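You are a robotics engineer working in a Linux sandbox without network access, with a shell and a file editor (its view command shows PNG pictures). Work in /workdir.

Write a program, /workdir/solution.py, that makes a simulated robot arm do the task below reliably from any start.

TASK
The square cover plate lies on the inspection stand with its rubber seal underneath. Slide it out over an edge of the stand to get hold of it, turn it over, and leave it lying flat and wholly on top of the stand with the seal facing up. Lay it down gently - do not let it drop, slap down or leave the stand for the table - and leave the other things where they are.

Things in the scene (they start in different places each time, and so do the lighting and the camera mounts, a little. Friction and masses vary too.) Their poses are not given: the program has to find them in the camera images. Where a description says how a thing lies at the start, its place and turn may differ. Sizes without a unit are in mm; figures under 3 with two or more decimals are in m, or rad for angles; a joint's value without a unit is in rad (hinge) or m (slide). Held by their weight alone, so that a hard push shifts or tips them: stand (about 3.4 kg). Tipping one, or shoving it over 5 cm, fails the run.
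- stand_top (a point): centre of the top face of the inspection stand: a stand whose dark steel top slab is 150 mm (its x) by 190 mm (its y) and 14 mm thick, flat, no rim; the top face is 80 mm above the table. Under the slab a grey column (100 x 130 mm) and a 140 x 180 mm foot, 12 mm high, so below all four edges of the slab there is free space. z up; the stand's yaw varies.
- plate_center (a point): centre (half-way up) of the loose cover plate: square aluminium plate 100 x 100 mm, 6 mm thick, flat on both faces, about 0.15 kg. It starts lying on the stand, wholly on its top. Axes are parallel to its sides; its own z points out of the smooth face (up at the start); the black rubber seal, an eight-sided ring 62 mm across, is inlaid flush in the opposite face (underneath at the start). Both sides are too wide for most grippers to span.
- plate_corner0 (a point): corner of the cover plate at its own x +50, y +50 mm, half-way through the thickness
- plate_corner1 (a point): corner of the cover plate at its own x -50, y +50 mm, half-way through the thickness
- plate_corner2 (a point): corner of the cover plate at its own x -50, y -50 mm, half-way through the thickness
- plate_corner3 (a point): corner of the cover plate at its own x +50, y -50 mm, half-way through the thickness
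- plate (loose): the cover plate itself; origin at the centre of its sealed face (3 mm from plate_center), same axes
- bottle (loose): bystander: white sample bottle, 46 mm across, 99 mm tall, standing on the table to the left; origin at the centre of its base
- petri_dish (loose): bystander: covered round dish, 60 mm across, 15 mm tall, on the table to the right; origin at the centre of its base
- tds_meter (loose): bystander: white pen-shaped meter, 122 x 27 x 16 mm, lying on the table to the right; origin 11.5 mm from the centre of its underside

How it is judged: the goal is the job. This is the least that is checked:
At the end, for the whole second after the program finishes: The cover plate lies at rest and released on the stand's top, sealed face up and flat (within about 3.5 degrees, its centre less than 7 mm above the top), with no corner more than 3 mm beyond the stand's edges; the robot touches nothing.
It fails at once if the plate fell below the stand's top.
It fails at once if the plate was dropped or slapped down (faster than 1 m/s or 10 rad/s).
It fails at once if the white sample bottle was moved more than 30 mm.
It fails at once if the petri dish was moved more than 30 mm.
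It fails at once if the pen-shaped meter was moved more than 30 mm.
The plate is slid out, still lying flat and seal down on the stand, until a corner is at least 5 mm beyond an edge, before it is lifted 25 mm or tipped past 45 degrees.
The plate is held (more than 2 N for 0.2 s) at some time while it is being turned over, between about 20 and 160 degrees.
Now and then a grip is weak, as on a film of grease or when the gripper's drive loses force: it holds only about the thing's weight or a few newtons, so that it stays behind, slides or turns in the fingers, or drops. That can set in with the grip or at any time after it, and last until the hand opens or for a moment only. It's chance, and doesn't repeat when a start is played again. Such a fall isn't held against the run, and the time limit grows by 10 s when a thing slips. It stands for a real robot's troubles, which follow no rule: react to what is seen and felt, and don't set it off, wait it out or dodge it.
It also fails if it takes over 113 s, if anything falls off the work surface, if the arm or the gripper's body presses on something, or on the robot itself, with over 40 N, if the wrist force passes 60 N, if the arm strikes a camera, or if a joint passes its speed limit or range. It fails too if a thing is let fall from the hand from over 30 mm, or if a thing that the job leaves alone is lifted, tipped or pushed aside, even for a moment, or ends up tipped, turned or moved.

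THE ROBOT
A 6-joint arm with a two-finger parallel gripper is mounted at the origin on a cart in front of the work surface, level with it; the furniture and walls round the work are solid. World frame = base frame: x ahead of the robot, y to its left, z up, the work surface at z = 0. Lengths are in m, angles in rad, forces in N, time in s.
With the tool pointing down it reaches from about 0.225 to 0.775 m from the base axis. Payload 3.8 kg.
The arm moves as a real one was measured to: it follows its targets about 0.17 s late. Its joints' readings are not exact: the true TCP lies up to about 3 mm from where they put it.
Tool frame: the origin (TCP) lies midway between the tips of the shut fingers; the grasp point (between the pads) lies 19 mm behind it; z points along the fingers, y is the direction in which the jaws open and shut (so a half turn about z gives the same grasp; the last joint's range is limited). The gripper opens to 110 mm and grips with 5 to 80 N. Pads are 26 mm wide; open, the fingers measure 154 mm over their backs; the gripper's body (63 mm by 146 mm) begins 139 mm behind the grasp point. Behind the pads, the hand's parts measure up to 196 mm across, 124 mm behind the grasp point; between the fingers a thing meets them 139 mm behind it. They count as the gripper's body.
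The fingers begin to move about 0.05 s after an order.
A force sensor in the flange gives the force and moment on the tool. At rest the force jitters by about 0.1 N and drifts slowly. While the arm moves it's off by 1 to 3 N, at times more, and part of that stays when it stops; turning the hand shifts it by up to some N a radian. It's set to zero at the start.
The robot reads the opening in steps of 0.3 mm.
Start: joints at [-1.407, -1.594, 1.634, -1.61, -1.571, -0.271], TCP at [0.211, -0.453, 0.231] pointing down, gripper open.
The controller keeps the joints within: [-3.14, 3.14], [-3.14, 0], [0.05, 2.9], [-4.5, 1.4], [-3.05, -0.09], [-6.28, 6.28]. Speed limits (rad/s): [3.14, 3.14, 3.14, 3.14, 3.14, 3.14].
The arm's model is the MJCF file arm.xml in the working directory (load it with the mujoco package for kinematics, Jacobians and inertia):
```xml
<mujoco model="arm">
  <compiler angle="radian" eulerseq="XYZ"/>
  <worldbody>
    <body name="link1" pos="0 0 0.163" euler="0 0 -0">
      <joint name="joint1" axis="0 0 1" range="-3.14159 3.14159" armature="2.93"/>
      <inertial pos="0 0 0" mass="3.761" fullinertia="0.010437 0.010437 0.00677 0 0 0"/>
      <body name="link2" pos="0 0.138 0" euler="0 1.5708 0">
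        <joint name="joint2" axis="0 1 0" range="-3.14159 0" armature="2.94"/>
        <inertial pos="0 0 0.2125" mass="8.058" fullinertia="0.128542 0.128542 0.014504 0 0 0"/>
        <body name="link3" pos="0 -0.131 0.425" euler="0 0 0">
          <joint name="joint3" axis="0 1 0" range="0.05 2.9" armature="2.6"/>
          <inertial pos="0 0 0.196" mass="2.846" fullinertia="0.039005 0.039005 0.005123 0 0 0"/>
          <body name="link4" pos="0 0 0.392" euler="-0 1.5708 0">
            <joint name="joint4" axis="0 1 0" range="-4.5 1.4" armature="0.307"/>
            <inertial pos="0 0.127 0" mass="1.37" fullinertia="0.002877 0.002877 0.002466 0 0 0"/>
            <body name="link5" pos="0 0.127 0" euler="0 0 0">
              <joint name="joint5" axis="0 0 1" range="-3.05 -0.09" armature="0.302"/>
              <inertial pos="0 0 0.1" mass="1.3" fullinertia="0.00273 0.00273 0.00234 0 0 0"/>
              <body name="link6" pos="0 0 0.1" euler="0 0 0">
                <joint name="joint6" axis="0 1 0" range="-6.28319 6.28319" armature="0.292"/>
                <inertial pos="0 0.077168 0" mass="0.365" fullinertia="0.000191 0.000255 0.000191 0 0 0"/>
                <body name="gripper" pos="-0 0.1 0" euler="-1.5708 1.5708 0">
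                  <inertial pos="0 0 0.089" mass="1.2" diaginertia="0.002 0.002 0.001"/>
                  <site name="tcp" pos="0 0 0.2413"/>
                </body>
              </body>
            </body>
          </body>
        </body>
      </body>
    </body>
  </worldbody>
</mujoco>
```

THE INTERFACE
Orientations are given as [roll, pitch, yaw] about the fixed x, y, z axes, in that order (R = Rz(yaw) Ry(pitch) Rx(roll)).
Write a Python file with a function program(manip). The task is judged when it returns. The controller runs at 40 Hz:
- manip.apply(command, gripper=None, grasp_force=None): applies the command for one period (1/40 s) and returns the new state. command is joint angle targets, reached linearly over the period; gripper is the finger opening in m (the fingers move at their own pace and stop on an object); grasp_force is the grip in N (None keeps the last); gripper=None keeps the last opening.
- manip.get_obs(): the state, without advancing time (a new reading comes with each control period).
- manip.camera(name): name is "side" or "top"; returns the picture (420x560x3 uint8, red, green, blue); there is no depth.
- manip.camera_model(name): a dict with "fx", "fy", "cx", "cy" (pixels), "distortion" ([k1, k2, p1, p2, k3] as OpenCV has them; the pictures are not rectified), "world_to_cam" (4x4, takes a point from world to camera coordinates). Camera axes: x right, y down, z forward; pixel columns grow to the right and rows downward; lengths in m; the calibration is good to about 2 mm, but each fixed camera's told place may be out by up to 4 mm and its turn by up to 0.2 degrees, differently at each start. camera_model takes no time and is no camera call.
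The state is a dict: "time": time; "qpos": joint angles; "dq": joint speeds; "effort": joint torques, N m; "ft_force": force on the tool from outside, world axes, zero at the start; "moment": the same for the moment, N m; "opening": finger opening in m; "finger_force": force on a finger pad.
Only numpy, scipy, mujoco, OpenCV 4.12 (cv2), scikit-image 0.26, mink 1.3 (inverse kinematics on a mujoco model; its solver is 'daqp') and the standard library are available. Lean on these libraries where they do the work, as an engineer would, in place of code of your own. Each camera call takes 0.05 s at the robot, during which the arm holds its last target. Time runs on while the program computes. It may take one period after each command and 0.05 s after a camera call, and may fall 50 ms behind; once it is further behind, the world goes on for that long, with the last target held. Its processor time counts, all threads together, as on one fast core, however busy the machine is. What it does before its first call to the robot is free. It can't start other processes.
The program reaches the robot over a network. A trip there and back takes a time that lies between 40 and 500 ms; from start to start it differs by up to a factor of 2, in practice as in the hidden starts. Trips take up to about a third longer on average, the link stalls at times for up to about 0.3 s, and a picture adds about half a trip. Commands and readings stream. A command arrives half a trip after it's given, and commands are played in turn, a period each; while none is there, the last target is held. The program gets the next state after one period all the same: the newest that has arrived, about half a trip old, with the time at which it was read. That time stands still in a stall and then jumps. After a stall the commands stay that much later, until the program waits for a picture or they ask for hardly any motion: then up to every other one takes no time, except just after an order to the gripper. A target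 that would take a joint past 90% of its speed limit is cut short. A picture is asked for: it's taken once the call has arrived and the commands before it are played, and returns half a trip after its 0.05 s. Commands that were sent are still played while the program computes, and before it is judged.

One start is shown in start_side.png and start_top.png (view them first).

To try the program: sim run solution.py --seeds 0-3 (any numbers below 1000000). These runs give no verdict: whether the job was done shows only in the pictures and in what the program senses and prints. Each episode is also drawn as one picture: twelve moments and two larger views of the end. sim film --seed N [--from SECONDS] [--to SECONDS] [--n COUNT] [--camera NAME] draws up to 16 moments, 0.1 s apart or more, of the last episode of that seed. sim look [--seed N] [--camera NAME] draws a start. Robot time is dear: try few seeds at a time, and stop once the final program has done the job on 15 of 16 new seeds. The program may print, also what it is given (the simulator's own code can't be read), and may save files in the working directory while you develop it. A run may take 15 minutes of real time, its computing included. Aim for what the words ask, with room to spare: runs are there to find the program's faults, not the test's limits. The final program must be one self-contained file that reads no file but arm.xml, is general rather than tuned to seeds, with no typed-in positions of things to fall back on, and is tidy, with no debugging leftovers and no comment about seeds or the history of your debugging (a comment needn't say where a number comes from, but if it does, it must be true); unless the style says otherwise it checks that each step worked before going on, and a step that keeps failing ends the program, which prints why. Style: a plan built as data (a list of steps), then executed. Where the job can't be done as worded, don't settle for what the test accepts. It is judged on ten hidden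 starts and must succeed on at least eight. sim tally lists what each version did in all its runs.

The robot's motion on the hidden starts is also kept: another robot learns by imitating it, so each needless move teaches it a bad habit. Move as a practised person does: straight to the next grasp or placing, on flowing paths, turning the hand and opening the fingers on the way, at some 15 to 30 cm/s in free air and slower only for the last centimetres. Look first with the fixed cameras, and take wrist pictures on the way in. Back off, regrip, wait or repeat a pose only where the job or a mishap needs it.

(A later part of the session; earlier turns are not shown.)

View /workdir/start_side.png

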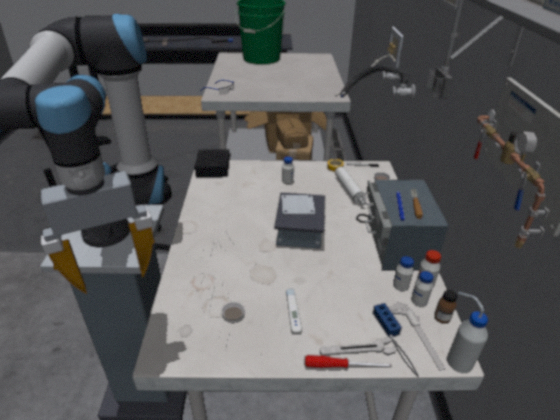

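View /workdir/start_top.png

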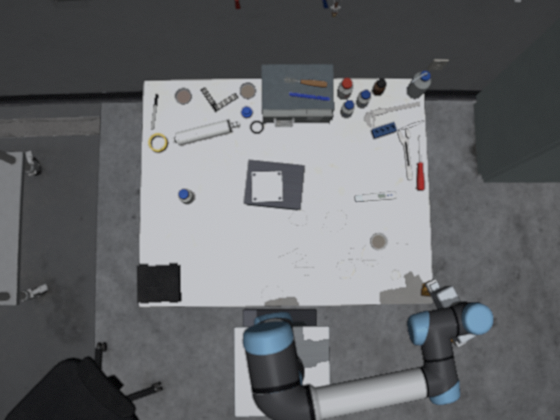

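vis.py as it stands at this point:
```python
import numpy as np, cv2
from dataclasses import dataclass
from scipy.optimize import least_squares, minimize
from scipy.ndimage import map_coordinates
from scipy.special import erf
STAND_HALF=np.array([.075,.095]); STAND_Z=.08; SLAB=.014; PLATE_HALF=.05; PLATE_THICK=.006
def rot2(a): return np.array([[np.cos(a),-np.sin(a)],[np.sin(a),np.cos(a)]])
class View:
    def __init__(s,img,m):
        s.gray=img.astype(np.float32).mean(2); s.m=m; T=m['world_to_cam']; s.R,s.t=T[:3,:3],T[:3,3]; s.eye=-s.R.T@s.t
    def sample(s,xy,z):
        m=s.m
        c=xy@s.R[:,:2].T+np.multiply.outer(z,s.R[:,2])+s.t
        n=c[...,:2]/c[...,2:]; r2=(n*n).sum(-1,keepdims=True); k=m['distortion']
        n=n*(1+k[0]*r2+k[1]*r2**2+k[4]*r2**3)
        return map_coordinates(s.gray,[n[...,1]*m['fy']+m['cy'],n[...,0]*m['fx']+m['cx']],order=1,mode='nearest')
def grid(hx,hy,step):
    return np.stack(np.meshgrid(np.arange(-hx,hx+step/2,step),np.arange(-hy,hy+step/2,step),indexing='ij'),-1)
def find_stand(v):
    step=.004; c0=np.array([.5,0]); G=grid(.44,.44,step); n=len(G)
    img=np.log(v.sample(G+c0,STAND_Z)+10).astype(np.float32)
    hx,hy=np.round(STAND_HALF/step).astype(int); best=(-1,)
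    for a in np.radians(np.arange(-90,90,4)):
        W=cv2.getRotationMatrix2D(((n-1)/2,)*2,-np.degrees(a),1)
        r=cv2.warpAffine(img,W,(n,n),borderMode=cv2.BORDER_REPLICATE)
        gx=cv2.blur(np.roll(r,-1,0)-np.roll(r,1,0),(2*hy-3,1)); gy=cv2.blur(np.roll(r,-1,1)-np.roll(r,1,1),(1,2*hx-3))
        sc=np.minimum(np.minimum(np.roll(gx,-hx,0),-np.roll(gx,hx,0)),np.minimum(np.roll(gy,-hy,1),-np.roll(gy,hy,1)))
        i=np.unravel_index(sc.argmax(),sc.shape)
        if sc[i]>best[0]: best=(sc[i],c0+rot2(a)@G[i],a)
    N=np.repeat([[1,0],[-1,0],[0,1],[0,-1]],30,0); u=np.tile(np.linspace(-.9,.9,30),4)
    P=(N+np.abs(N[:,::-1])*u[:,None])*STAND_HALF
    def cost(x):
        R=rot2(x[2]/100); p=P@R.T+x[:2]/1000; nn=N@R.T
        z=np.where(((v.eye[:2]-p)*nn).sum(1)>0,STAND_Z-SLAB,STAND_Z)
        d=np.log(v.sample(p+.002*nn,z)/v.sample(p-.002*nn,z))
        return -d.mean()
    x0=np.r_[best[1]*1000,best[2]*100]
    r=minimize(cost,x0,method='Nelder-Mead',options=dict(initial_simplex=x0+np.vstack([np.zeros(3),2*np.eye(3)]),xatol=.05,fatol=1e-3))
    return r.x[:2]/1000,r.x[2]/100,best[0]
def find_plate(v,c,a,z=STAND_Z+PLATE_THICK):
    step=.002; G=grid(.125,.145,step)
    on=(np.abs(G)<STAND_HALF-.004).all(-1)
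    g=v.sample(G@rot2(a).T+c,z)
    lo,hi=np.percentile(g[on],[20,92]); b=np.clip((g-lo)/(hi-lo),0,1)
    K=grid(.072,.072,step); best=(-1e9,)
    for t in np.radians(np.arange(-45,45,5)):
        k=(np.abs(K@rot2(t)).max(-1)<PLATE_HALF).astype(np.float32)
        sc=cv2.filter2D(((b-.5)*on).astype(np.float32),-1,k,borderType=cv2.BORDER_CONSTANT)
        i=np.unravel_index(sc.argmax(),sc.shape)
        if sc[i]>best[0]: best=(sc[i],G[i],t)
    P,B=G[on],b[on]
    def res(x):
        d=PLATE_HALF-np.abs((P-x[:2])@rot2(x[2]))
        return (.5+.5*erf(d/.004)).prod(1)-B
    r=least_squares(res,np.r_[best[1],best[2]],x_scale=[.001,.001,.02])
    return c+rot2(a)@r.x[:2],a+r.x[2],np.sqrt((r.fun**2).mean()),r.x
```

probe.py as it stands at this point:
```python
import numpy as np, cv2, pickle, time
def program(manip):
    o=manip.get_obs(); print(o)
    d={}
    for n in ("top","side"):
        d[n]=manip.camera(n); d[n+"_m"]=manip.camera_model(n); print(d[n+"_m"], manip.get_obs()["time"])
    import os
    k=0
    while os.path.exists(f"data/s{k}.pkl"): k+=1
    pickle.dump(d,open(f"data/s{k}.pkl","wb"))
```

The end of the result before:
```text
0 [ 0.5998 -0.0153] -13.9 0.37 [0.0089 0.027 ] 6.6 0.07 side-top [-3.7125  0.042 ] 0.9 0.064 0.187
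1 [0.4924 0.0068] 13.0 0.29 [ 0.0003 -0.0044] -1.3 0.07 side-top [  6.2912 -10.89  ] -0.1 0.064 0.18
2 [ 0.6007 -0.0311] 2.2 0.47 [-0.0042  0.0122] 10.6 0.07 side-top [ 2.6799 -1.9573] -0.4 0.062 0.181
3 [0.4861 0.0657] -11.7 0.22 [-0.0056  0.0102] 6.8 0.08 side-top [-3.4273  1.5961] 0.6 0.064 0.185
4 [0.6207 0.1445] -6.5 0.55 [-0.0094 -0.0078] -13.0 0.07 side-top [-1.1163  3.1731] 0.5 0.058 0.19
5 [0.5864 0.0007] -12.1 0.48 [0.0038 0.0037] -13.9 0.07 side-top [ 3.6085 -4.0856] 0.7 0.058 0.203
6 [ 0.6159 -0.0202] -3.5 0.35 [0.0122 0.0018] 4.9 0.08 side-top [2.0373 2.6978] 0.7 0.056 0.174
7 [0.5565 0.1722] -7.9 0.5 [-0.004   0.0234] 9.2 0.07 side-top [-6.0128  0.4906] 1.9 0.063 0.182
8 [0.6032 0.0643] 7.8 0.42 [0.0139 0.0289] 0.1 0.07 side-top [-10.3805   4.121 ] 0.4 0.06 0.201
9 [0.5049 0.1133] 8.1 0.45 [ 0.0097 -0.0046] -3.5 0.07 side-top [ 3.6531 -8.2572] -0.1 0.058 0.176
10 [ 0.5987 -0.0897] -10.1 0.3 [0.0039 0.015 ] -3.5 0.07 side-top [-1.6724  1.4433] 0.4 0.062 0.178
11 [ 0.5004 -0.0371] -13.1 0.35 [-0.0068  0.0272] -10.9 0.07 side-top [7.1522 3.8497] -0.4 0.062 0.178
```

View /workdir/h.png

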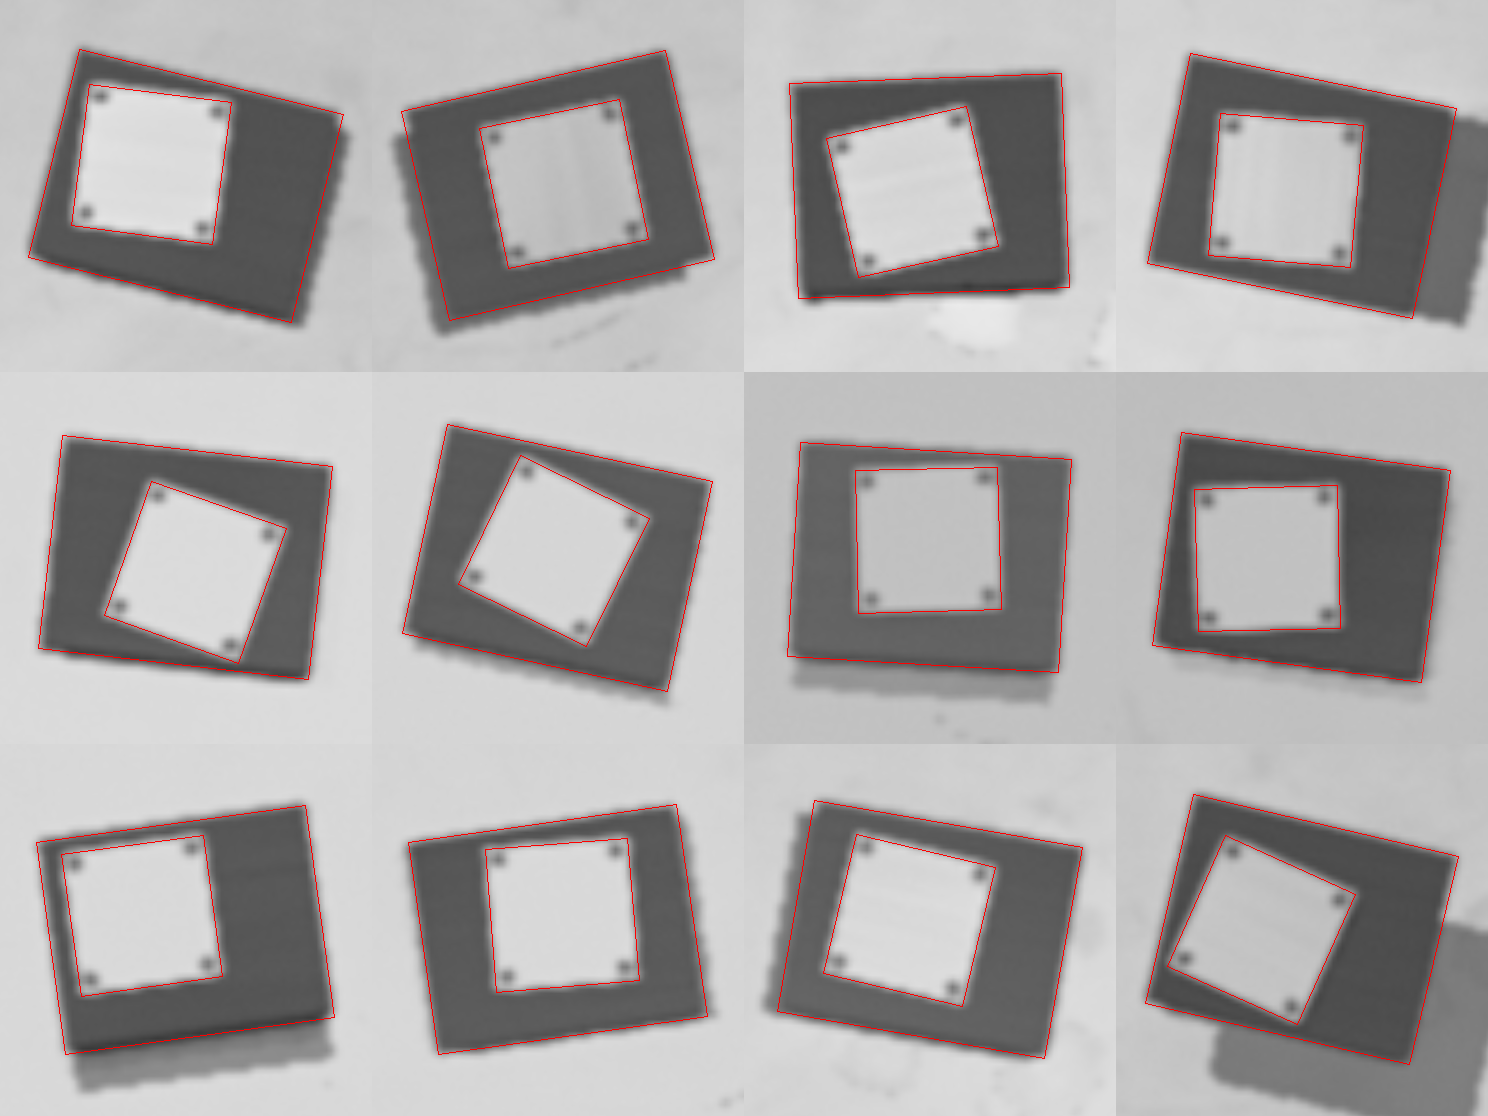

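```bash
cd /workdir; cat > solution.py <<'E'
"""Turn the cover plate over on its inspection stand.

Two fingertips push the plate out over the stand's right-hand edge.  The hand
pinches the overhang from the side, rolls half a turn low over the stand, lays
the plate down and nudges it back onto the top.  The plan is a list of steps,
each with its check; after a failed step it is built anew from a fresh look.
"""
from dataclasses import dataclass
from typing import Callable

import cv2
import mink
import mujoco
import numpy as np
from scipy.ndimage import map_coordinates
from scipy.optimize import minimize
from scipy.spatial.transform import Rotation

# The things (m).
STAND_HALF = np.array([0.075, 0.095])
STAND_Z = 0.080
SLAB_THICKNESS = 0.014
PLATE_HALF = 0.050
PLATE_THICKNESS = 0.006
SEAL_RADIUS = 0.028
PAD_HALF_WIDTH = 0.013

# The technique (m, rad, N).
OVERHANG = 0.036            # keeps the plate's centre 14 mm inside the edge
MIN_OVERHANG = 0.024
EDGE_GAP = 0.008            # from the pinching fingertips to the slab
STANDOFF = 0.014            # from the fingers to the plate before they meet it
TIP_CLEARANCE = 0.0025      # of pushing fingertips above the slab
PINCH_TILT = np.radians(10)  # lifts the gripper's body over things on the table
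NUDGE_TILT = np.radians(15)
WORK_OPENING = 0.060
NUDGE_OPENING = 0.026       # one finger above the slab, the other below it
GRIP_FORCE = 40.0
TURN_CLEARANCE = 0.012      # of the turning plate above the slab
FINAL_INSET = 0.015

# Motion (s, m/s, rad/s, N).
PERIOD = 1 / 40
FAST, NEAR, SLOW = 0.28, 0.10, 0.05
TURN_RATE = 1.3
MAX_JOINT_SPEED = 2.6
FORCE_LIMIT = 25.0
MAX_FAILURES = 5

UP = np.array([0.0, 0.0, 1.0])
SIDES = np.array([[1, 0], [0, 1], [-1, 0], [0, -1]])
CORNERS = np.array([[1, 1], [-1, 1], [-1, -1], [1, -1]])


class StepFailed(Exception):
    """A step did not have its effect; the job may still be saved."""


class GiveUp(Exception):
    """The job cannot go on."""


def require(condition, complaint):
    if not condition:
        raise StepFailed(complaint)


# ---------------------------------------------------------------- geometry

def rot2(angle):
    c, s = np.cos(angle), np.sin(angle)
    return np.array([[c, -s], [s, c]])


def heading(angle):
    return np.array([np.cos(angle), np.sin(angle)])


def wrap(angle, period):
    return (angle + period / 2) % period - period / 2


def at_height(xy, z):
    return np.array([xy[0], xy[1], z])


@dataclass
class Rect:
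    """A level rectangle: centre, yaw and half sizes."""
    centre: np.ndarray
    yaw: float
    half: np.ndarray

    def to_world(self, points):
        return points @ rot2(self.yaw).T + self.centre

    def inset(self, points):
        """How far points lie inside the outline (negative: outside)."""
        return (self.half - np.abs((points - self.centre) @ rot2(self.yaw))).min(-1)

    def corners(self):
        return self.to_world(CORNERS * self.half)

    def facing(self, azimuth):
        """The direction of the rectangle's axis that is nearest to azimuth."""
        return azimuth + wrap(self.yaw - azimuth, np.pi / 2)

    def reach(self, azimuth):
        """The distance from the centre to the outline in a direction."""
        return 1 / (np.abs(heading(azimuth - self.yaw)) / self.half).max()


def hand_rotation(azimuth, tilt, roll=0.0):
    """Fingers along azimuth and tilted down; at roll 0 the jaws open sideways."""
    return Rotation.from_euler("ZYZ", [azimuth, np.pi / 2 + tilt, roll])


# ------------------------------------------------------------------ vision

class View:
    """One picture, read at points of the world."""

    def __init__(self, manip, name):
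        self.gray = manip.camera(name).astype(np.float32).mean(2) + 5
        self.model = manip.camera_model(name)
        world_to_cam = np.asarray(self.model["world_to_cam"])
        self.rotation, self.shift = world_to_cam[:3, :3], world_to_cam[:3, 3]
        self.eye = -self.rotation.T @ self.shift

    def brightness(self, xy, z):
        m = self.model
        k1, k2, _, _, k3 = m["distortion"]
        cam = xy @ self.rotation[:, :2].T + np.multiply.outer(z, self.rotation[:, 2]) + self.shift
        ray = cam[..., :2] / cam[..., 2:]
        r2 = (ray * ray).sum(-1, keepdims=True)
        ray = ray * (1 + r2 * (k1 + r2 * (k2 + r2 * k3)))
        pixels = [ray[..., 1] * m["fy"] + m["cy"], ray[..., 0] * m["fx"] + m["cx"]]
        return map_coordinates(self.gray, pixels, order=1, mode="nearest")


def search_rectangle(view, z, half, polarity, centre, radius, yaws, within=None):
    """The pose on a 4 mm grid whose outline has the most contrast.

    polarity is +1 for a bright rectangle and -1 for a dark one.  Given
    `within`, only contrast inside that rectangle counts.
    """
    cell = 0.004
    n = int(radius / cell)
    grid = np.moveaxis(np.mgrid[-n:n + 1, -n:n + 1], 0, -1) * cell
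    image = polarity * np.log(view.brightness(grid + centre, z))
    mask = np.ones_like(image) if within is None else np.float32(within.inset(grid + centre) > cell)
    best_score, best = -np.inf, None
    for yaw in yaws:
        turn = cv2.getRotationMatrix2D((n, n), -np.degrees(yaw), 1)
        turned = cv2.warpAffine(image, turn, image.shape, borderMode=cv2.BORDER_REPLICATE)
        counts = cv2.warpAffine(mask, turn, image.shape)
        score = 0
        for axis in (0, 1):
            across, along = np.round(np.roll(half, axis) / cell).astype(int)
            rise = (np.roll(turned, -1, axis) - np.roll(turned, 1, axis)) * counts
            window = (2 * along - 3, 1) if axis == 0 else (1, 2 * along - 3)
            rise = cv2.blur(np.clip(rise, -0.4, 0.4), window)
            score = score + np.roll(rise, across, axis) - np.roll(rise, -across, axis)
        peak = np.unravel_index(score.argmax(), score.shape)
        if score[peak] > best_score:
            best_score, best = score[peak], Rect(centre + rot2(yaw) @ grid[peak], yaw, half)
    return best


def refine_rectangle(view, guess, z, polarity, thickness=0.0, within=None):
    """Fit an outline to the picture; also returns the share of it that shows."""
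    normals = np.repeat(SIDES, 24, 0)
    spread = np.tile(np.linspace(-0.9, 0.9, 24), 4)[:, None]
    outline = (normals + np.abs(normals[:, ::-1]) * spread) * guess.half
    if within is not None:
        keep = within.inset(guess.to_world(outline)) > 0.004
        outline, normals = outline[keep], normals[keep]
    if len(outline) < 12:
        return guess, 0.0
    towards_eye = ((view.eye[:2] - guess.to_world(outline)) * (normals @ rot2(guess.yaw).T)).sum(1) > 0
    heights = z - thickness * towards_eye
    probes = outline + np.array([-0.006, -0.002, 0.002, 0.006])[:, None, None] * normals

    def moved(x):
        return Rect(guess.centre + x[:2] * 0.001, guess.yaw + x[2] * 0.015, guess.half)

    def contrast(x):
        deep, inner, outer, far = view.brightness(moved(x).to_world(probes), heights)
        return polarity * (inner - outer) / (deep + far)

    simplex = np.vstack([np.zeros(3), 2 * np.eye(3)])
    fit = minimize(lambda x: -contrast(x).mean(), simplex[0], method="Nelder-Mead",
                   options={"initial_simplex": simplex, "xatol": 0.1})
    return moved(fit.x), np.mean(contrast(fit.x) > 0.05)


def find_stand(view):
    """Search the arm's reach for the dark slab."""
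    rough = search_rectangle(view, STAND_Z, STAND_HALF, -1, np.array([0.5, 0.0]), 0.40,
                             np.radians(np.arange(-90, 90, 4)))
    return refine_rectangle(view, rough, STAND_Z, -1, SLAB_THICKNESS)


def find_plate(view, stand, z):
    """The bright plate, from those of its edges that lie over the slab."""
    rough = search_rectangle(view, z, np.full(2, PLATE_HALF), +1, stand.centre, 0.18,
                             stand.yaw + np.radians(np.arange(-45, 45, 5)), stand)
    return refine_rectangle(view, rough, z, +1, within=stand)


def shows_seal(view, plate, z):
    """Whether the plate has a ring that is darker than the metal around it."""
    rays = heading(np.linspace(0, 2 * np.pi, 32, endpoint=False)).T
    inner, ring, outer = (view.brightness(plate.centre + r * rays, z)
                          for r in (SEAL_RADIUS - 0.013, SEAL_RADIUS, SEAL_RADIUS + 0.013))
    return np.median(ring / np.minimum(inner, outer)) < 0.8


# --------------------------------------------------------------------- arm

@dataclass
class Waypoint:
    """A hand pose and opening, and the speed of the stretch that leads to it."""
    position: np.ndarray
    rotation: Rotation
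    opening: float
    speed: float


class Arm:
    def __init__(self, manip):
        model = mujoco.MjModel.from_xml_path("arm.xml")
        self.kinematics = mink.Configuration(model)
        self.tcp_task = mink.FrameTask("tcp", "site", position_cost=1.0, orientation_cost=0.3)
        self.limits = [mink.ConfigurationLimit(model)]
        self.manip = manip
        self.state = manip.get_obs()
        self.joints = np.array(self.state["qpos"])
        self.target = Waypoint(*self.forward(self.joints), self.state["opening"], FAST)

    def forward(self, joints):
        self.kinematics.update(joints)
        pose = self.kinematics.get_transform_frame_to_world("tcp", "site").as_matrix()
        return pose[:3, 3], Rotation.from_matrix(pose[:3, :3])

    def inverse(self, position, rotation, seed):
        """Joint angles near the seed for a hand pose, or None."""
        self.kinematics.update(seed)
        turn = mink.SO3.from_matrix(rotation.as_matrix())
        self.tcp_task.set_target(mink.SE3.from_rotation_and_translation(turn, position))
        for _ in range(25):
            if np.abs(self.tcp_task.compute_error(self.kinematics)).max() < 2e-5:
                return self.kinematics.q.copy()
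            step = mink.solve_ik(self.kinematics, [self.tcp_task], 1.0, "daqp", 1e-6, limits=self.limits)
            self.kinematics.integrate_inplace(step, min(1.0, 0.4 / np.abs(step).max()))
        return None

    def command(self, joints, opening):
        self.state = self.manip.apply(joints, gripper=float(opening), grasp_force=GRIP_FORCE)
        self.joints = joints

    def follow(self, waypoints, blend=0.4, watch=None):
        """Move through waypoints, rounding corners and ends over `blend` seconds."""
        points = [self.target, *waypoints]
        times, quaternions = [0.0], [self.target.rotation.as_quat()]
        for a, b in zip(points, points[1:]):
            travel = max(np.linalg.norm(b.position - a.position), abs(b.opening - a.opening) / 2)
            turn = (b.rotation * a.rotation.inv()).magnitude()
            times.append(times[-1] + max(travel / b.speed, turn / TURN_RATE, 1e-3))
            quaternion = b.rotation.as_quat()
            quaternions.append(quaternion * np.copysign(1, quaternion @ quaternions[-1]))
        table = np.column_stack([[p.position for p in points], quaternions, [p.opening for p in points]])
        window = np.hanning(int(blend / PERIOD) + 2)[1:-1]
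        ticks = np.arange(1 - len(window), times[-1] / PERIOD + len(window)) * PERIOD
        path = np.column_stack([np.convolve(np.interp(ticks, times, column), window / window.sum(), "valid")
                                for column in table.T])
        force_before = np.array(self.state["ft_force"])
        for row in path[1:]:
            target = Waypoint(row[:3], Rotation.from_quat(row[3:7]), row[7], FAST)
            joints = self.inverse(target.position, target.rotation, self.joints)
            require(joints is not None, "a pose is out of reach")
            periods = int(np.abs(joints - self.joints).max() / (MAX_JOINT_SPEED * PERIOD)) + 1
            for between in np.linspace(self.joints, joints, periods + 1)[1:]:
                self.command(between, target.opening)
            self.target = target
            require(np.linalg.norm(self.state["ft_force"] - force_before) < FORCE_LIMIT,
                    "the hand ran into something")
            if watch:
                watch()

    def hold(self, seconds, until=lambda: False):
        """Keep still for a time, or until a condition holds."""
        for _ in range(int(seconds / PERIOD)):
            if until():
                break
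            self.command(self.joints, self.target.opening)

    def nearest_twin(self, rotation):
        """Of a rotation and its half turn about the fingers, the nearer one."""
        twins = (rotation, rotation * Rotation.from_euler("z", np.pi))
        return min(twins, key=lambda r: (r * self.target.rotation.inv()).magnitude())


# --------------------------------------------------------------------- job

class Job:
    """What is known of the scene, and the actions and checks of the plan."""

    def __init__(self, manip):
        self.manip = manip
        self.arm = Arm(manip)
        self.bias = np.zeros(2)     # from the top camera's frame to the robot's
        self.seen_stand = None      # in the top camera's frame
        self.seen_plate = None
        self.seal_up = False
        self.azimuth = None         # in which the fingers point at the working edge
        self.pushed_to = None       # where the fingers left the plate's centre
        self.depth = None           # of the plate between the fingers
        self.tip_z = STAND_Z + TIP_CLEARANCE

    # Seeing

    @property
    def stand(self):
        return Rect(self.seen_stand.centre + self.bias, self.seen_stand.yaw, STAND_HALF)

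    @property
    def plate(self):
        return Rect(self.seen_plate.centre + self.bias, self.seen_plate.yaw, self.seen_plate.half)

    @property
    def ahead(self):
        return heading(self.azimuth)

    @property
    def edge(self):
        """The point of the working edge over which the plate is handled."""
        stand = self.stand
        inward = stand.facing(self.azimuth)
        return stand.centre - stand.reach(inward) * heading(inward)

    def survey(self):
        """Find stand and plate, and split the difference between the two cameras."""
        top, side = View(self.manip, "top"), View(self.manip, "side")
        self.seen_stand, shown = find_stand(top)
        require(shown > 0.5, "the stand is not to be seen")
        self.read_plate(top, 0.0)
        other, shown = find_plate(side, self.seen_stand, STAND_Z + PLATE_THICKNESS)
        difference = other.centre - self.seen_plate.centre
        if shown > 0.5 and np.linalg.norm(difference) < 0.02:
            self.bias = difference / 2
        self.choose_azimuth()

    def look(self, lift=0.0):
        view = View(self.manip, "top")
        stand, shown = refine_rectangle(view, self.seen_stand, STAND_Z, -1, SLAB_THICKNESS)
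        if shown > 0.5:
            self.seen_stand = stand
        self.read_plate(view, lift)

    def read_plate(self, view, lift):
        z = STAND_Z + PLATE_THICKNESS + lift
        plate, shown = find_plate(view, self.seen_stand, z)
        require(shown > 0.6, "the plate is not to be seen on the stand")
        self.seen_plate, self.seal_up = plate, shows_seal(view, plate, z)

    def choose_azimuth(self):
        """Face the right-hand edge as squarely as the arm's reach allows."""
        square = self.stand.facing(np.pi / 2)
        seed = self.arm.joints
        for self.azimuth in square - np.radians(np.arange(0, 25, 3)):
            furthest = self.edge - (OVERHANG + 2 * STANDOFF) * self.ahead
            rotation = self.arm.nearest_twin(hand_rotation(self.azimuth, PINCH_TILT, np.pi / 2))
            joints = self.arm.inverse(at_height(furthest, STAND_Z), rotation, seed)
            if joints is not None and joints[2] > 0.4:
                return
        raise GiveUp("the stand's edge is out of reach")

    def grip_line(self):
        """Where the line through the plate's centre leaves the slab, and the overhang there."""
        plate, inward = self.plate, heading(self.stand.facing(self.azimuth))
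        to_edge = (plate.centre - self.edge) @ inward / (self.ahead @ inward)
        return plate.centre - to_edge * self.ahead, plate.reach(self.azimuth) - to_edge

    def margin(self):
        """How far the plate's outermost corner lies inside the stand's edges."""
        return self.stand.inset(self.plate.corners()).min()

    def ready_to_pinch(self):
        crossing, overhang = self.grip_line()
        return overhang > MIN_OVERHANG and np.linalg.norm(crossing - self.edge) < 0.035

    # Hand poses

    def side_pose(self, xy, z, opening, speed, tilt=PINCH_TILT):
        rotation = self.arm.nearest_twin(hand_rotation(self.azimuth, tilt, np.pi / 2))
        return Waypoint(at_height(xy, z), rotation, opening, speed)

    def pinch_height(self):
        """The height of the fingertips at which the tilted plate just clears the slab."""
        return STAND_Z + PLATE_THICKNESS / 2 + (2 * PLATE_HALF - self.depth) * np.sin(PINCH_TILT) + 0.0025

    # Actions

    def push(self, goal, goal_azimuth):
        """Come down behind the plate and push it with the sides of both fingertips."""
        plate, here = self.plate, self.arm.target
        azimuth = plate.facing(goal_azimuth)
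        start = self.arm.nearest_twin(hand_rotation(azimuth, np.pi / 2))
        end = Rotation.from_euler("z", goal_azimuth - azimuth) * start
        behind = PLATE_HALF + PAD_HALF_WIDTH
        touch = plate.centre - behind * heading(azimuth)
        down = touch - STANDOFF * heading(azimuth)
        stop = goal - behind * heading(goal_azimuth)
        straight = stop - min(0.015, np.linalg.norm(stop - touch) / 3) * heading(goal_azimuth)
        above = at_height(down, STAND_Z + 0.045)
        arch = (here.position + 3 * above) / 4
        arch[2] = max(arch[2], STAND_Z + 0.08)
        nearly = Rotation.concatenate([here.rotation, start]).mean([1, 7])
        self.arm.follow([
            Waypoint(arch, nearly, WORK_OPENING, FAST),
            Waypoint(above, start, WORK_OPENING, FAST),
            Waypoint(at_height(down, self.tip_z + 0.012), start, WORK_OPENING, NEAR),
            Waypoint(at_height(down, self.tip_z), start, WORK_OPENING, SLOW),
            Waypoint(at_height(touch, self.tip_z), start, WORK_OPENING, SLOW),
            Waypoint(at_height(straight, self.tip_z), end, WORK_OPENING, NEAR),
            Waypoint(at_height(stop, self.tip_z), end, WORK_OPENING, SLOW),
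        ], blend=0.5)
        self.pushed_to = goal

    def slide_out(self):
        self.push(self.edge + (PLATE_HALF - OVERHANG) * self.ahead, self.azimuth + np.pi)

    def swing_to_edge(self):
        """Lift off the plate and swing the hand round to face the overhang."""
        here = self.arm.target
        self.depth = OVERHANG - EDGE_GAP
        front = self.edge - (OVERHANG + STANDOFF) * self.ahead
        ready = self.side_pose(front, self.pinch_height(), WORK_OPENING, NEAR)
        over = self.side_pose(front - 0.008 * self.ahead, STAND_Z + 0.06, WORK_OPENING, FAST)
        lifted = Waypoint(here.position + at_height(0.006 * self.ahead, 0.03), here.rotation, WORK_OPENING, NEAR)
        self.arm.follow([lifted, over, ready], blend=0.5)

    def pinch(self):
        """Slip the jaws over the overhang; the lower one tilts the plate up as they shut."""
        crossing, overhang = self.grip_line()
        self.depth = overhang - EDGE_GAP
        xy, z = crossing - EDGE_GAP * self.ahead, self.pinch_height()
        self.arm.follow([self.side_pose(xy, z, WORK_OPENING, 0.07),
                         self.side_pose(xy, z, 0.0, 0.03)], blend=0.3)
        self.arm.hold(1.5, until=self.holding)

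    def holding(self):
        state = self.arm.state
        return abs(state["opening"] - PLATE_THICKNESS) < 0.002 and state["finger_force"] > GRIP_FORCE / 2

    def turn_over(self):
        """Roll half a turn, with the plate over the slab and its low edge close to it."""
        here = self.arm.target
        end = at_height(self.edge - EDGE_GAP * self.ahead, here.position[2])
        direction = -np.copysign(1, self.arm.joints[5])
        waypoints = [Waypoint(here.position + 0.006 * UP, here.rotation, 0.0, NEAR)]
        for share in np.linspace(0, 1, 19)[1:]:
            swell = np.sin(np.pi * share)
            position = (here.position + share * (end - here.position)
                        + at_height(0.04 * swell * self.ahead, 0.006 + (PLATE_HALF + TURN_CLEARANCE - 0.006) * swell))
            rotation = here.rotation * Rotation.from_euler("z", direction * np.pi * share)
            waypoints.append(Waypoint(position, rotation, 0.0, FAST))
        waypoints.append(Waypoint(end, rotation, 0.0, SLOW))
        self.arm.follow(waypoints)
        self.arm.hold(0.15)

    def lay_down(self):
        """Open slowly, so that the plate rides down on the lower finger."""
        here = self.arm.target
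        self.arm.follow([Waypoint(here.position, here.rotation, WORK_OPENING, 0.025)], blend=0.2)

    def nudge_in(self):
        """Push the plate home with the upper fingertip; the lower one passes under the slab."""
        crossing, overhang = self.grip_line()
        skew = self.plate.facing(self.azimuth) - self.stand.facing(self.azimuth)
        inset = min(FINAL_INSET + PLATE_HALF * abs(np.sin(skew)), 0.026)
        lead, drop = NUDGE_OPENING / 2 * np.sin(NUDGE_TILT), NUDGE_OPENING / 2 * np.cos(NUDGE_TILT)

        def tip_at(along, rise, speed):
            return self.side_pose(crossing + (along - lead) * self.ahead, self.tip_z - drop + rise,
                                  NUDGE_OPENING, speed, NUDGE_TILT)

        clear = self.side_pose(crossing - (overhang + 0.008) * self.ahead, self.pinch_height() - 0.008,
                               WORK_OPENING, NEAR)
        self.arm.follow([clear, tip_at(-overhang - STANDOFF, 0, NEAR), tip_at(-overhang, 0, SLOW),
                         tip_at(inset - 0.01, 0, 0.07), tip_at(inset, 0, SLOW)], blend=0.35)

    def withdraw(self):
        here = self.arm.target
        out = here.position + at_height(-0.05 * self.ahead, 0.004)
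        self.arm.follow([Waypoint(out, here.rotation, here.opening, 0.15),
                         Waypoint(out + at_height(-0.01 * self.ahead, 0.05), here.rotation, here.opening, 0.15)])

    # Checks

    def check_overhang(self):
        self.look()
        error = (self.pushed_to - self.plate.centre) @ self.ahead
        if abs(error) < 0.012:
            self.bias = self.bias + error * self.ahead
        print("overhang", self.grip_line()[1], error, self.plate.centre - self.pushed_to, self.plate.facing(self.azimuth) - self.azimuth)
        require(self.ready_to_pinch(), "the plate does not stick out enough")

    def check_held(self):
        require(self.holding(), "the plate is not firmly in the fingers")

    def check_turned(self):
        self.look(lift=0.008)
        print("turned", self.grip_line()[1], self.grip_line()[0] - self.edge, self.plate.facing(self.azimuth) - self.azimuth)
        self.check_held()
        require(self.seal_up, "the seal does not face up")

    def check_done(self):
        self.look()
        require(self.seal_up, "the seal does not face up")
        require(self.margin() > 0.003, "the plate is not wholly on the stand")


@dataclass
class Step:
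    name: str
    action: Callable
    check: Callable = None


def program(manip):
    job = Job(manip)
    job.survey()
    print(job.stand, job.plate, job.bias, np.degrees(job.azimuth - job.stand.facing(job.azimuth)))
    plan = [Step("slide out", job.slide_out),
            Step("swing", job.swing_to_edge, job.check_overhang),
            Step("pinch", job.pinch, job.check_held),
            Step("turn", job.turn_over, job.check_turned),
            Step("lay", job.lay_down),
            Step("nudge", job.nudge_in),
            Step("withdraw", job.withdraw, job.check_done)]
    for step in plan:
        print(step.name, job.arm.state["time"])
        try:
            step.action()
            if step.check:
                step.check()
        except StepFailed as e:
            print("failed", e)
            return
    print("done", job.margin())
E
cat > logwrap.txt <<'E'

_program = program
def program(manip):
    import pickle, os, time
    log = dict(steps=[], pics=[])
    class P:
        def apply(s, q, gripper=None, grasp_force=None):
            o = manip.apply(q, gripper=gripper, grasp_force=grasp_force); log['steps'].append((np.array(q), gripper, o)); return o
        def get_obs(s): return manip.get_obs()
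        def camera_model(s, n): return manip.camera_model(n)
        def camera(s, n):
            im = manip.camera(n); log['pics'].append((n, im, manip.camera_model(n), len(log['steps']))); return im
    try: _program(P())
    finally:
        name = 'logs/%d.pkl' % (time.time()*100 % 1e8); print('log', name); pickle.dump(log, open(name, 'wb'))
E
mkdir -p logs
cat > off.py <<'E'
import pickle,time,numpy as np, solution as S
np.set_printoptions(precision=4,suppress=True)
class F:
    def __init__(s,d): s.d=d; s.q=np.array([-1.407, -1.594, 1.634, -1.61, -1.571, -0.271]); s.n=0; s.L=[]
    def camera(s,n): return s.d[n]
    def camera_model(s,n): return s.d[n+'_m']
    def get_obs(s): return dict(qpos=s.q,opening=.006 if s.n else .11,finger_force=40,ft_force=np.zeros(3),time=s.n/40)
    def apply(s,q,**k): s.q=q; s.n+=1; s.L.append(q); return s.get_obs()
for k in range(12):
    f=F(pickle.load(open(f'data/s{k}.pkl','rb'))); j=S.Job(f); t=time.process_time(); j.survey(); t=time.process_time()-t
    print(k,j.seen_stand.centre,round(np.degrees(j.stand.yaw),1),j.seen_plate.centre-j.seen_stand.centre,round(np.degrees(j.plate.yaw-j.stand.yaw),1),j.bias*2000,np.degrees(j.azimuth - j.stand.facing(j.azimuth)).round(),j.seal_up,round(t,2))
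    T=[]
    j.slide_out();T.append(f.n/40); j.swing_to_edge();T.append(f.n/40); j.seen_plate=S.Rect(j.pushed_to-j.bias,j.azimuth,j.plate.half)
    for a in (j.pinch,j.turn_over,j.lay_down,j.nudge_in,j.withdraw): a();T.append(f.n/40)
    L=np.array(f.L); print('   ',T,np.abs(np.diff(L,axis=0)).max(0)*40,L[:,4].max().round(2),L[:,5].min().round(2),L[:,5].max().round(2))
E
python off.py
```

```text
0 [ 0.5996 -0.0145] -14.0 [0.0154 0.0233] 6.9 [-4.4044 -3.8296] 0.0 False 0.13
    [4.975, 7.725, 9.575, 12.675, 14.05, 16.025, 17.075] [0.6408 0.458  0.5804 0.9454 0.6034 1.3253] -0.66 -1.38 1.78
1 [0.4933 0.0063] 12.7 [ 0.0003 -0.0036] -0.9 [  6.6152 -12.44  ] 0.0 False 0.12
    [4.375, 7.125, 8.975, 12.075, 13.45, 15.425, 16.475] [0.7217 0.8004 0.9788 1.1756 0.3631 1.3086] -1.01 -1.47 1.67
2 [ 0.6001 -0.0313] 2.3 [-0.0041  0.0123] 10.5 [ 2.4414 -2.4028] 0.0 False 0.11
    [4.675, 7.425, 9.3, 12.4, 13.775, 15.75, 16.8] [0.6493 0.7702 1.0528 1.2522 0.4579 1.3128] -0.84 -1.43 1.72
3 [0.4862 0.0662] -11.6 [-0.0034  0.0102] 6.8 [-3.5806 -0.1465] 0.0 False 0.13
    [4.775, 7.525, 9.4, 12.5, 13.875, 15.85, 16.9] [0.754  0.4461 0.445  0.8372 0.6004 1.3235] -0.75 -1.41 1.74
4 [0.6201 0.1445] -6.4 [-0.0095 -0.0065] -13.1 [-0.8424  1.0938] 0.0 False 0.12
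    [5.025, 7.775, 9.625, 12.725, 14.1, 16.075, 17.125] [0.6766 0.5025 0.5464 0.8164 0.6967 1.3392] -0.54 -1.32 2.03
5 [0.5866 0.0007] -12.1 [0.0045 0.0031] -13.9 [ 3.7072 -4.3487] 0.0 False 0.13
    [4.75, 7.5, 9.375, 12.475, 13.85, 15.825, 16.875] [0.6351 0.4684 0.5854 0.9509 0.5925 1.3242] -0.68 -1.38 1.92
6 [ 0.616  -0.0202] -3.4 [0.0122 0.0016] 4.9 [ 2.1094 -0.4094] 0.0 False 0.13
    [4.675, 7.425, 9.3, 12.4, 13.775, 15.75, 16.8] [0.6307 0.6466 0.8811 1.1511 0.5156 1.317 ] -0.76 -1.41 1.74
7 [0.5563 0.1724] -7.9 [-0.0005  0.0235] 9.5 [-6.3029 -5.6679] 0.0 False 0.13
    [5.375, 8.4, 10.25, 13.35, 14.725, 16.7, 17.75] [0.977  0.9776 0.9867 1.942  1.2301 2.5984] -0.56 -1.35 1.96
8 [0.6034 0.0642] 7.8 [0.0096 0.0308] -0.0 [-9.7409 -4.3029] 0.0 False 0.13
    [5.225, 7.975, 9.825, 12.925, 14.3, 16.275, 17.325] [0.6819 0.6987 0.9436 1.1898 0.4791 1.3145] -0.81 -1.42 1.73
9 [0.5047 0.1138] 8.1 [ 0.0106 -0.0036] -3.3 [ 3.2661 -9.3317] 0.0 False 0.12
    [4.775, 7.525, 9.375, 12.475, 13.85, 15.825, 16.875] [0.9173 1.0126 1.1254 1.5006 1.0451 2.2366] -0.81 -1.44 1.8
10 [ 0.5983 -0.0904] -10.3 [0.0074 0.0149] -3.4 [-1.7965  0.2854] 0.0 False 0.13
    [4.65, 7.4, 9.275, 12.375, 13.75, 15.725, 16.775] [0.6135 0.6352 0.851  1.1324 0.5076 1.3167] -0.77 -1.41 1.74
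11 [ 0.5008 -0.0367] -13.3 [-0.0007  0.0275] -10.7 [6.4771 1.0935] 0.0 False 0.13
    [4.725, 7.475, 9.325, 12.425, 13.8, 15.775, 16.825] [0.6771 0.5454 0.5921 0.9554 0.5083 1.3175] -0.81 -1.43 1.85
```

```bash
cd /workdir; cat >> off.py <<'E'
    if k in(7,9):
        V=np.diff(L,axis=0)*40; i=np.abs(V[:,5]).argmax(); print(i,V[i-3:i+4])
    side=S.View(f,'side'); st,sh=S.refine_rectangle(side,j.seen_stand,.08,-1,0); st,sh=S.refine_rectangle(side,st,.08,-1,0)
    j.survey()
    w=S.Rect(j.seen_stand.centre,j.seen_stand.yaw,S.STAND_HALF-.012)
    p,sh2=S.refine_rectangle(side,j.seen_plate,.086,1,within=w)
    print('   stand',(st.centre-j.seen_stand.centre)*1000,sh,'plate',(p.centre-j.seen_plate.centre)*1000,sh2)
E
python off.py | grep -v '^    \['
```

```text
0 [ 0.5996 -0.0145] -14.0 [0.0154 0.0233] 6.9 [-4.4044 -3.8296] 0.0 False 0.22
   stand [ -2.5092 -12.0529] 0.7395833333333334 plate [-4.7389 -3.4511] 0.8974358974358975
1 [0.4933 0.0063] 12.7 [ 0.0003 -0.0036] -0.9 [  6.6152 -12.44  ] 0.0 False 0.28
   stand [  6.8769 -21.0987] 0.78125 plate [  6.6396 -12.4626] 0.9583333333333334
2 [ 0.6001 -0.0313] 2.3 [-0.0041  0.0123] 10.5 [ 2.4414 -2.4028] 0.0 False 0.13
   stand [3.7539 4.662 ] 0.5 plate [ 2.5181 -2.4652] 0.978494623655914
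3 [0.4862 0.0662] -11.6 [-0.0034  0.0102] 6.8 [-3.5806 -0.1465] 0.0 False 0.12
   stand [-2.313  -7.9518] 0.6354166666666666 plate [-3.5533  0.1336] 0.956989247311828
4 [0.6201 0.1445] -6.4 [-0.0095 -0.0065] -13.1 [-0.8424  1.0938] 0.0 False 0.12
   stand [ 0.8468 -0.2721] 0.6770833333333334 plate [-1.1066  0.6637] 0.9761904761904762
5 [0.5866 0.0007] -12.1 [0.0045 0.0031] -13.9 [ 3.7072 -4.3487] 0.0 False 0.12
   stand [  5.1242 -13.5118] 0.75 plate [ 3.6049 -4.1722] 0.9888888888888889
6 [ 0.616  -0.0202] -3.4 [0.0122 0.0016] 4.9 [ 2.1094 -0.4094] 0.0 False 0.12
   stand [ 3.0456 -7.8376] 0.9791666666666666 plate [ 1.3327 -0.0439] 0.9324324324324325
7 [0.5563 0.1724] -7.9 [-0.0005  0.0235] 9.5 [-6.3029 -5.6679] 0.0 False 0.12
270 [[-0.8065  0.3088 -0.0139  1.0612  0.9914 -2.4401]
 [-0.7703  0.3588 -0.0794  1.1788  0.9373 -2.4958]
 [-0.7322  0.4085 -0.1459  1.2935  0.8792 -2.5489]
 [-0.6925  0.4577 -0.2131  1.404   0.8177 -2.5984]
 [-0.3259  0.2532 -0.1402  0.7543  0.3767 -1.3216]
 [-0.3259  0.2532 -0.1402  0.7543  0.3767 -1.3216]
 [-0.3052  0.2772 -0.1736  0.8027  0.3434 -1.3412]]
   stand [-1.8816  2.5716] 0.4375 plate [-6.1939 -5.3884] 0.7912087912087912
8 [0.6034 0.0642] 7.8 [0.0096 0.0308] -0.0 [-9.7409 -4.3029] 0.0 False 0.12
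   stand [-10.4693   6.3843] 0.4791666666666667 plate [ 3.8888 -1.4535] 0.5
9 [0.5047 0.1138] 8.1 [ 0.0106 -0.0036] -3.3 [ 3.2661 -9.3317] 0.0 False 0.12
243 [[-0.6144  0.584  -0.3866  1.1702  0.6481 -2.2177]
 [-0.577   0.6302 -0.438   1.2253  0.5978 -2.228 ]
 [-0.5393  0.6743 -0.4887  1.2758  0.5467 -2.2343]
 [-0.5015  0.7163 -0.5384  1.3215  0.4951 -2.2366]
 [-0.4639  0.7559 -0.5869  1.362   0.4435 -2.2345]
 [-0.4267  0.7928 -0.6338  1.3973  0.3922 -2.2282]
 [-0.3903  0.8271 -0.6791  1.4274  0.3414 -2.2174]]
   stand [  5.1375 -15.4634] 0.7708333333333334 plate [ 2.2676 -7.7102] 0.975
10 [ 0.5983 -0.0904] -10.3 [0.0074 0.0149] -3.4 [-1.7965  0.2854] 0.0 False 0.12
   stand [ 0.4614 -2.2159] 0.7291666666666666 plate [-1.7007  1.2495] 0.90625
11 [ 0.5008 -0.0367] -13.3 [-0.0007  0.0275] -10.7 [6.4771 1.0935] 0.0 False 0.12
   stand [ 7.985  -3.4694] 0.5520833333333334 plate [6.744  1.1019] 0.8860759493670886
```

```bash
cd /workdir; python - <<'E'
s=open('solution.py').read()
s=s.replace('''        """Of a rotation and its half turn about the fingers, the nearer one."""
        twins = (rotation, rotation * Rotation.from_euler("z", np.pi))
        return min(twins, key=lambda r: (r * self.target.rotation.inv()).magnitude())
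''','''        """Of a rotation and its half turn about the fingers, the one with less travel of the last joint."""
        shoulder_axis = at_height(heading(self.joints[0] + np.pi / 2), 0)

        def last_joint(r):
            axis = r.inv().apply(shoulder_axis)
            return np.arctan2(axis[1], axis[0])

        travel = wrap(last_joint(rotation) - last_joint(self.target.rotation), 2 * np.pi)
        return rotation if abs(travel) < np.pi / 2 else rotation * Rotation.from_euler("z", np.pi)
''')
open('solution.py','w').write(s)
s=open('off.py').read().split("    if k in(7,9)")[0]; open('off.py','w').write(s)
E
python off.py | grep '^    \['; cat solution.py logwrap.txt > dev.py; sim run dev.py --seeds 0-1
```

```text
    [4.975, 7.725, 9.575, 12.675, 14.05, 16.025, 17.075] [0.6408 0.458  0.5804 0.9454 0.6034 1.3253] -0.66 -1.38 1.78
    [4.375, 7.125, 8.975, 12.075, 13.45, 15.425, 16.475] [0.7217 0.8004 0.9788 1.1756 0.3631 1.3086] -1.01 -1.47 1.67
    [4.675, 7.425, 9.3, 12.4, 13.775, 15.75, 16.8] [0.6493 0.7702 1.0528 1.2522 0.4579 1.3128] -0.84 -1.43 1.72
    [4.775, 7.525, 9.4, 12.5, 13.875, 15.85, 16.9] [1.1443 1.0753 0.8996 1.4075 1.1462 2.5508] -0.75 -1.42 1.84
    [5.025, 8.025, 9.875, 12.975, 14.35, 16.325, 17.375] [0.8233 0.9441 1.1527 2.1487 1.1952 2.5729] -0.54 -1.34 2.03
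    [4.75, 7.5, 9.375, 12.475, 13.85, 15.825, 16.875] [0.6351 0.4684 0.5854 0.9509 0.5925 1.3242] -0.68 -1.38 1.92
    [4.675, 7.425, 9.3, 12.4, 13.775, 15.75, 16.8] [0.6307 0.6466 0.8811 1.1511 0.5156 1.317 ] -0.76 -1.41 1.74
    [5.375, 8.4, 10.25, 13.35, 14.725, 16.7, 17.75] [0.977  0.9776 0.9867 1.942  1.2301 2.5984] -0.56 -1.35 1.96
    [5.225, 7.975, 9.825, 12.925, 14.3, 16.275, 17.325] [0.6819 0.6987 0.9436 1.1898 0.4791 1.3145] -0.81 -1.42 1.73
    [4.775, 7.525, 9.375, 12.475, 13.85, 15.825, 16.875] [0.7462 0.6001 0.6953 1.0223 0.4647 1.3153] -0.84 -1.43 1.72
    [4.65, 7.4, 9.275, 12.375, 13.75, 15.725, 16.775] [0.6135 0.6352 0.851  1.1324 0.5076 1.3167] -0.77 -1.41 1.74
    [4.725, 7.475, 9.325, 12.425, 13.8, 15.775, 16.825] [0.6771 0.5454 0.5921 0.9554 0.5083 1.3175] -0.81 -1.43 1.85
seed 0: ran (13.83 s, 0.08 s of it while the program computed)
  peaks (forces smoothed over 0.04 s; joint_speed as a share of its limit): {'wrist_N': 1.31, 'joint_speed': 0.3}
  printed:
    Rect(centre=array([ 0.59743854, -0.0163974 ]), yaw=np.float64(-0.244598331369091), half=array([0.075, 0.095])) Rect(centre=array([0.61287746, 0.00686404]), yaw=np.float64(-0.12472118648111108), half=array([0.05, 0.05])) [-0.00220221 -0.00191479] 0.0
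    slide out 0.0
    swing 5.75
    overhang 0.03693187939733279 0.0007569202466812371 [ 0.00077258 -0.00019283] 0.012234364451948476
    pinch 8.5
    failed the plate is not firmly in the fingers
    log logs/22493207.pkl
seed 1: ran (13.09 s, 0.08 s of it while the program computed)
  peaks (forces smoothed over 0.04 s; joint_speed as a share of its limit): {'wrist_N': 2.01, 'joint_speed': 0.37}
  printed:
    Rect(centre=array([4.96646944e-01, 5.07948439e-05]), yaw=np.float64(0.22182743428608787), half=array([0.075, 0.095])) Rect(centre=array([ 0.49691843, -0.00356934]), yaw=np.float64(0.20556450503288026), half=array([0.05, 0.05])) [ 0.00330761 -0.00622   ] 0.0
    slide out 0.0
    swing 5.0917
    overhang 0.03423023973855642 -0.0016386139506379196 [0.00061354 0.00013838] 0.01670285965677909
    pinch 7.8333
    failed the plate is not firmly in the fingers
    log logs/22493134.pkl
seed 0 drawn, picture: /workdir/pics/film_15_0.png
seed 1 drawn, picture: /workdir/pics/film_15_1.png
2 run
```

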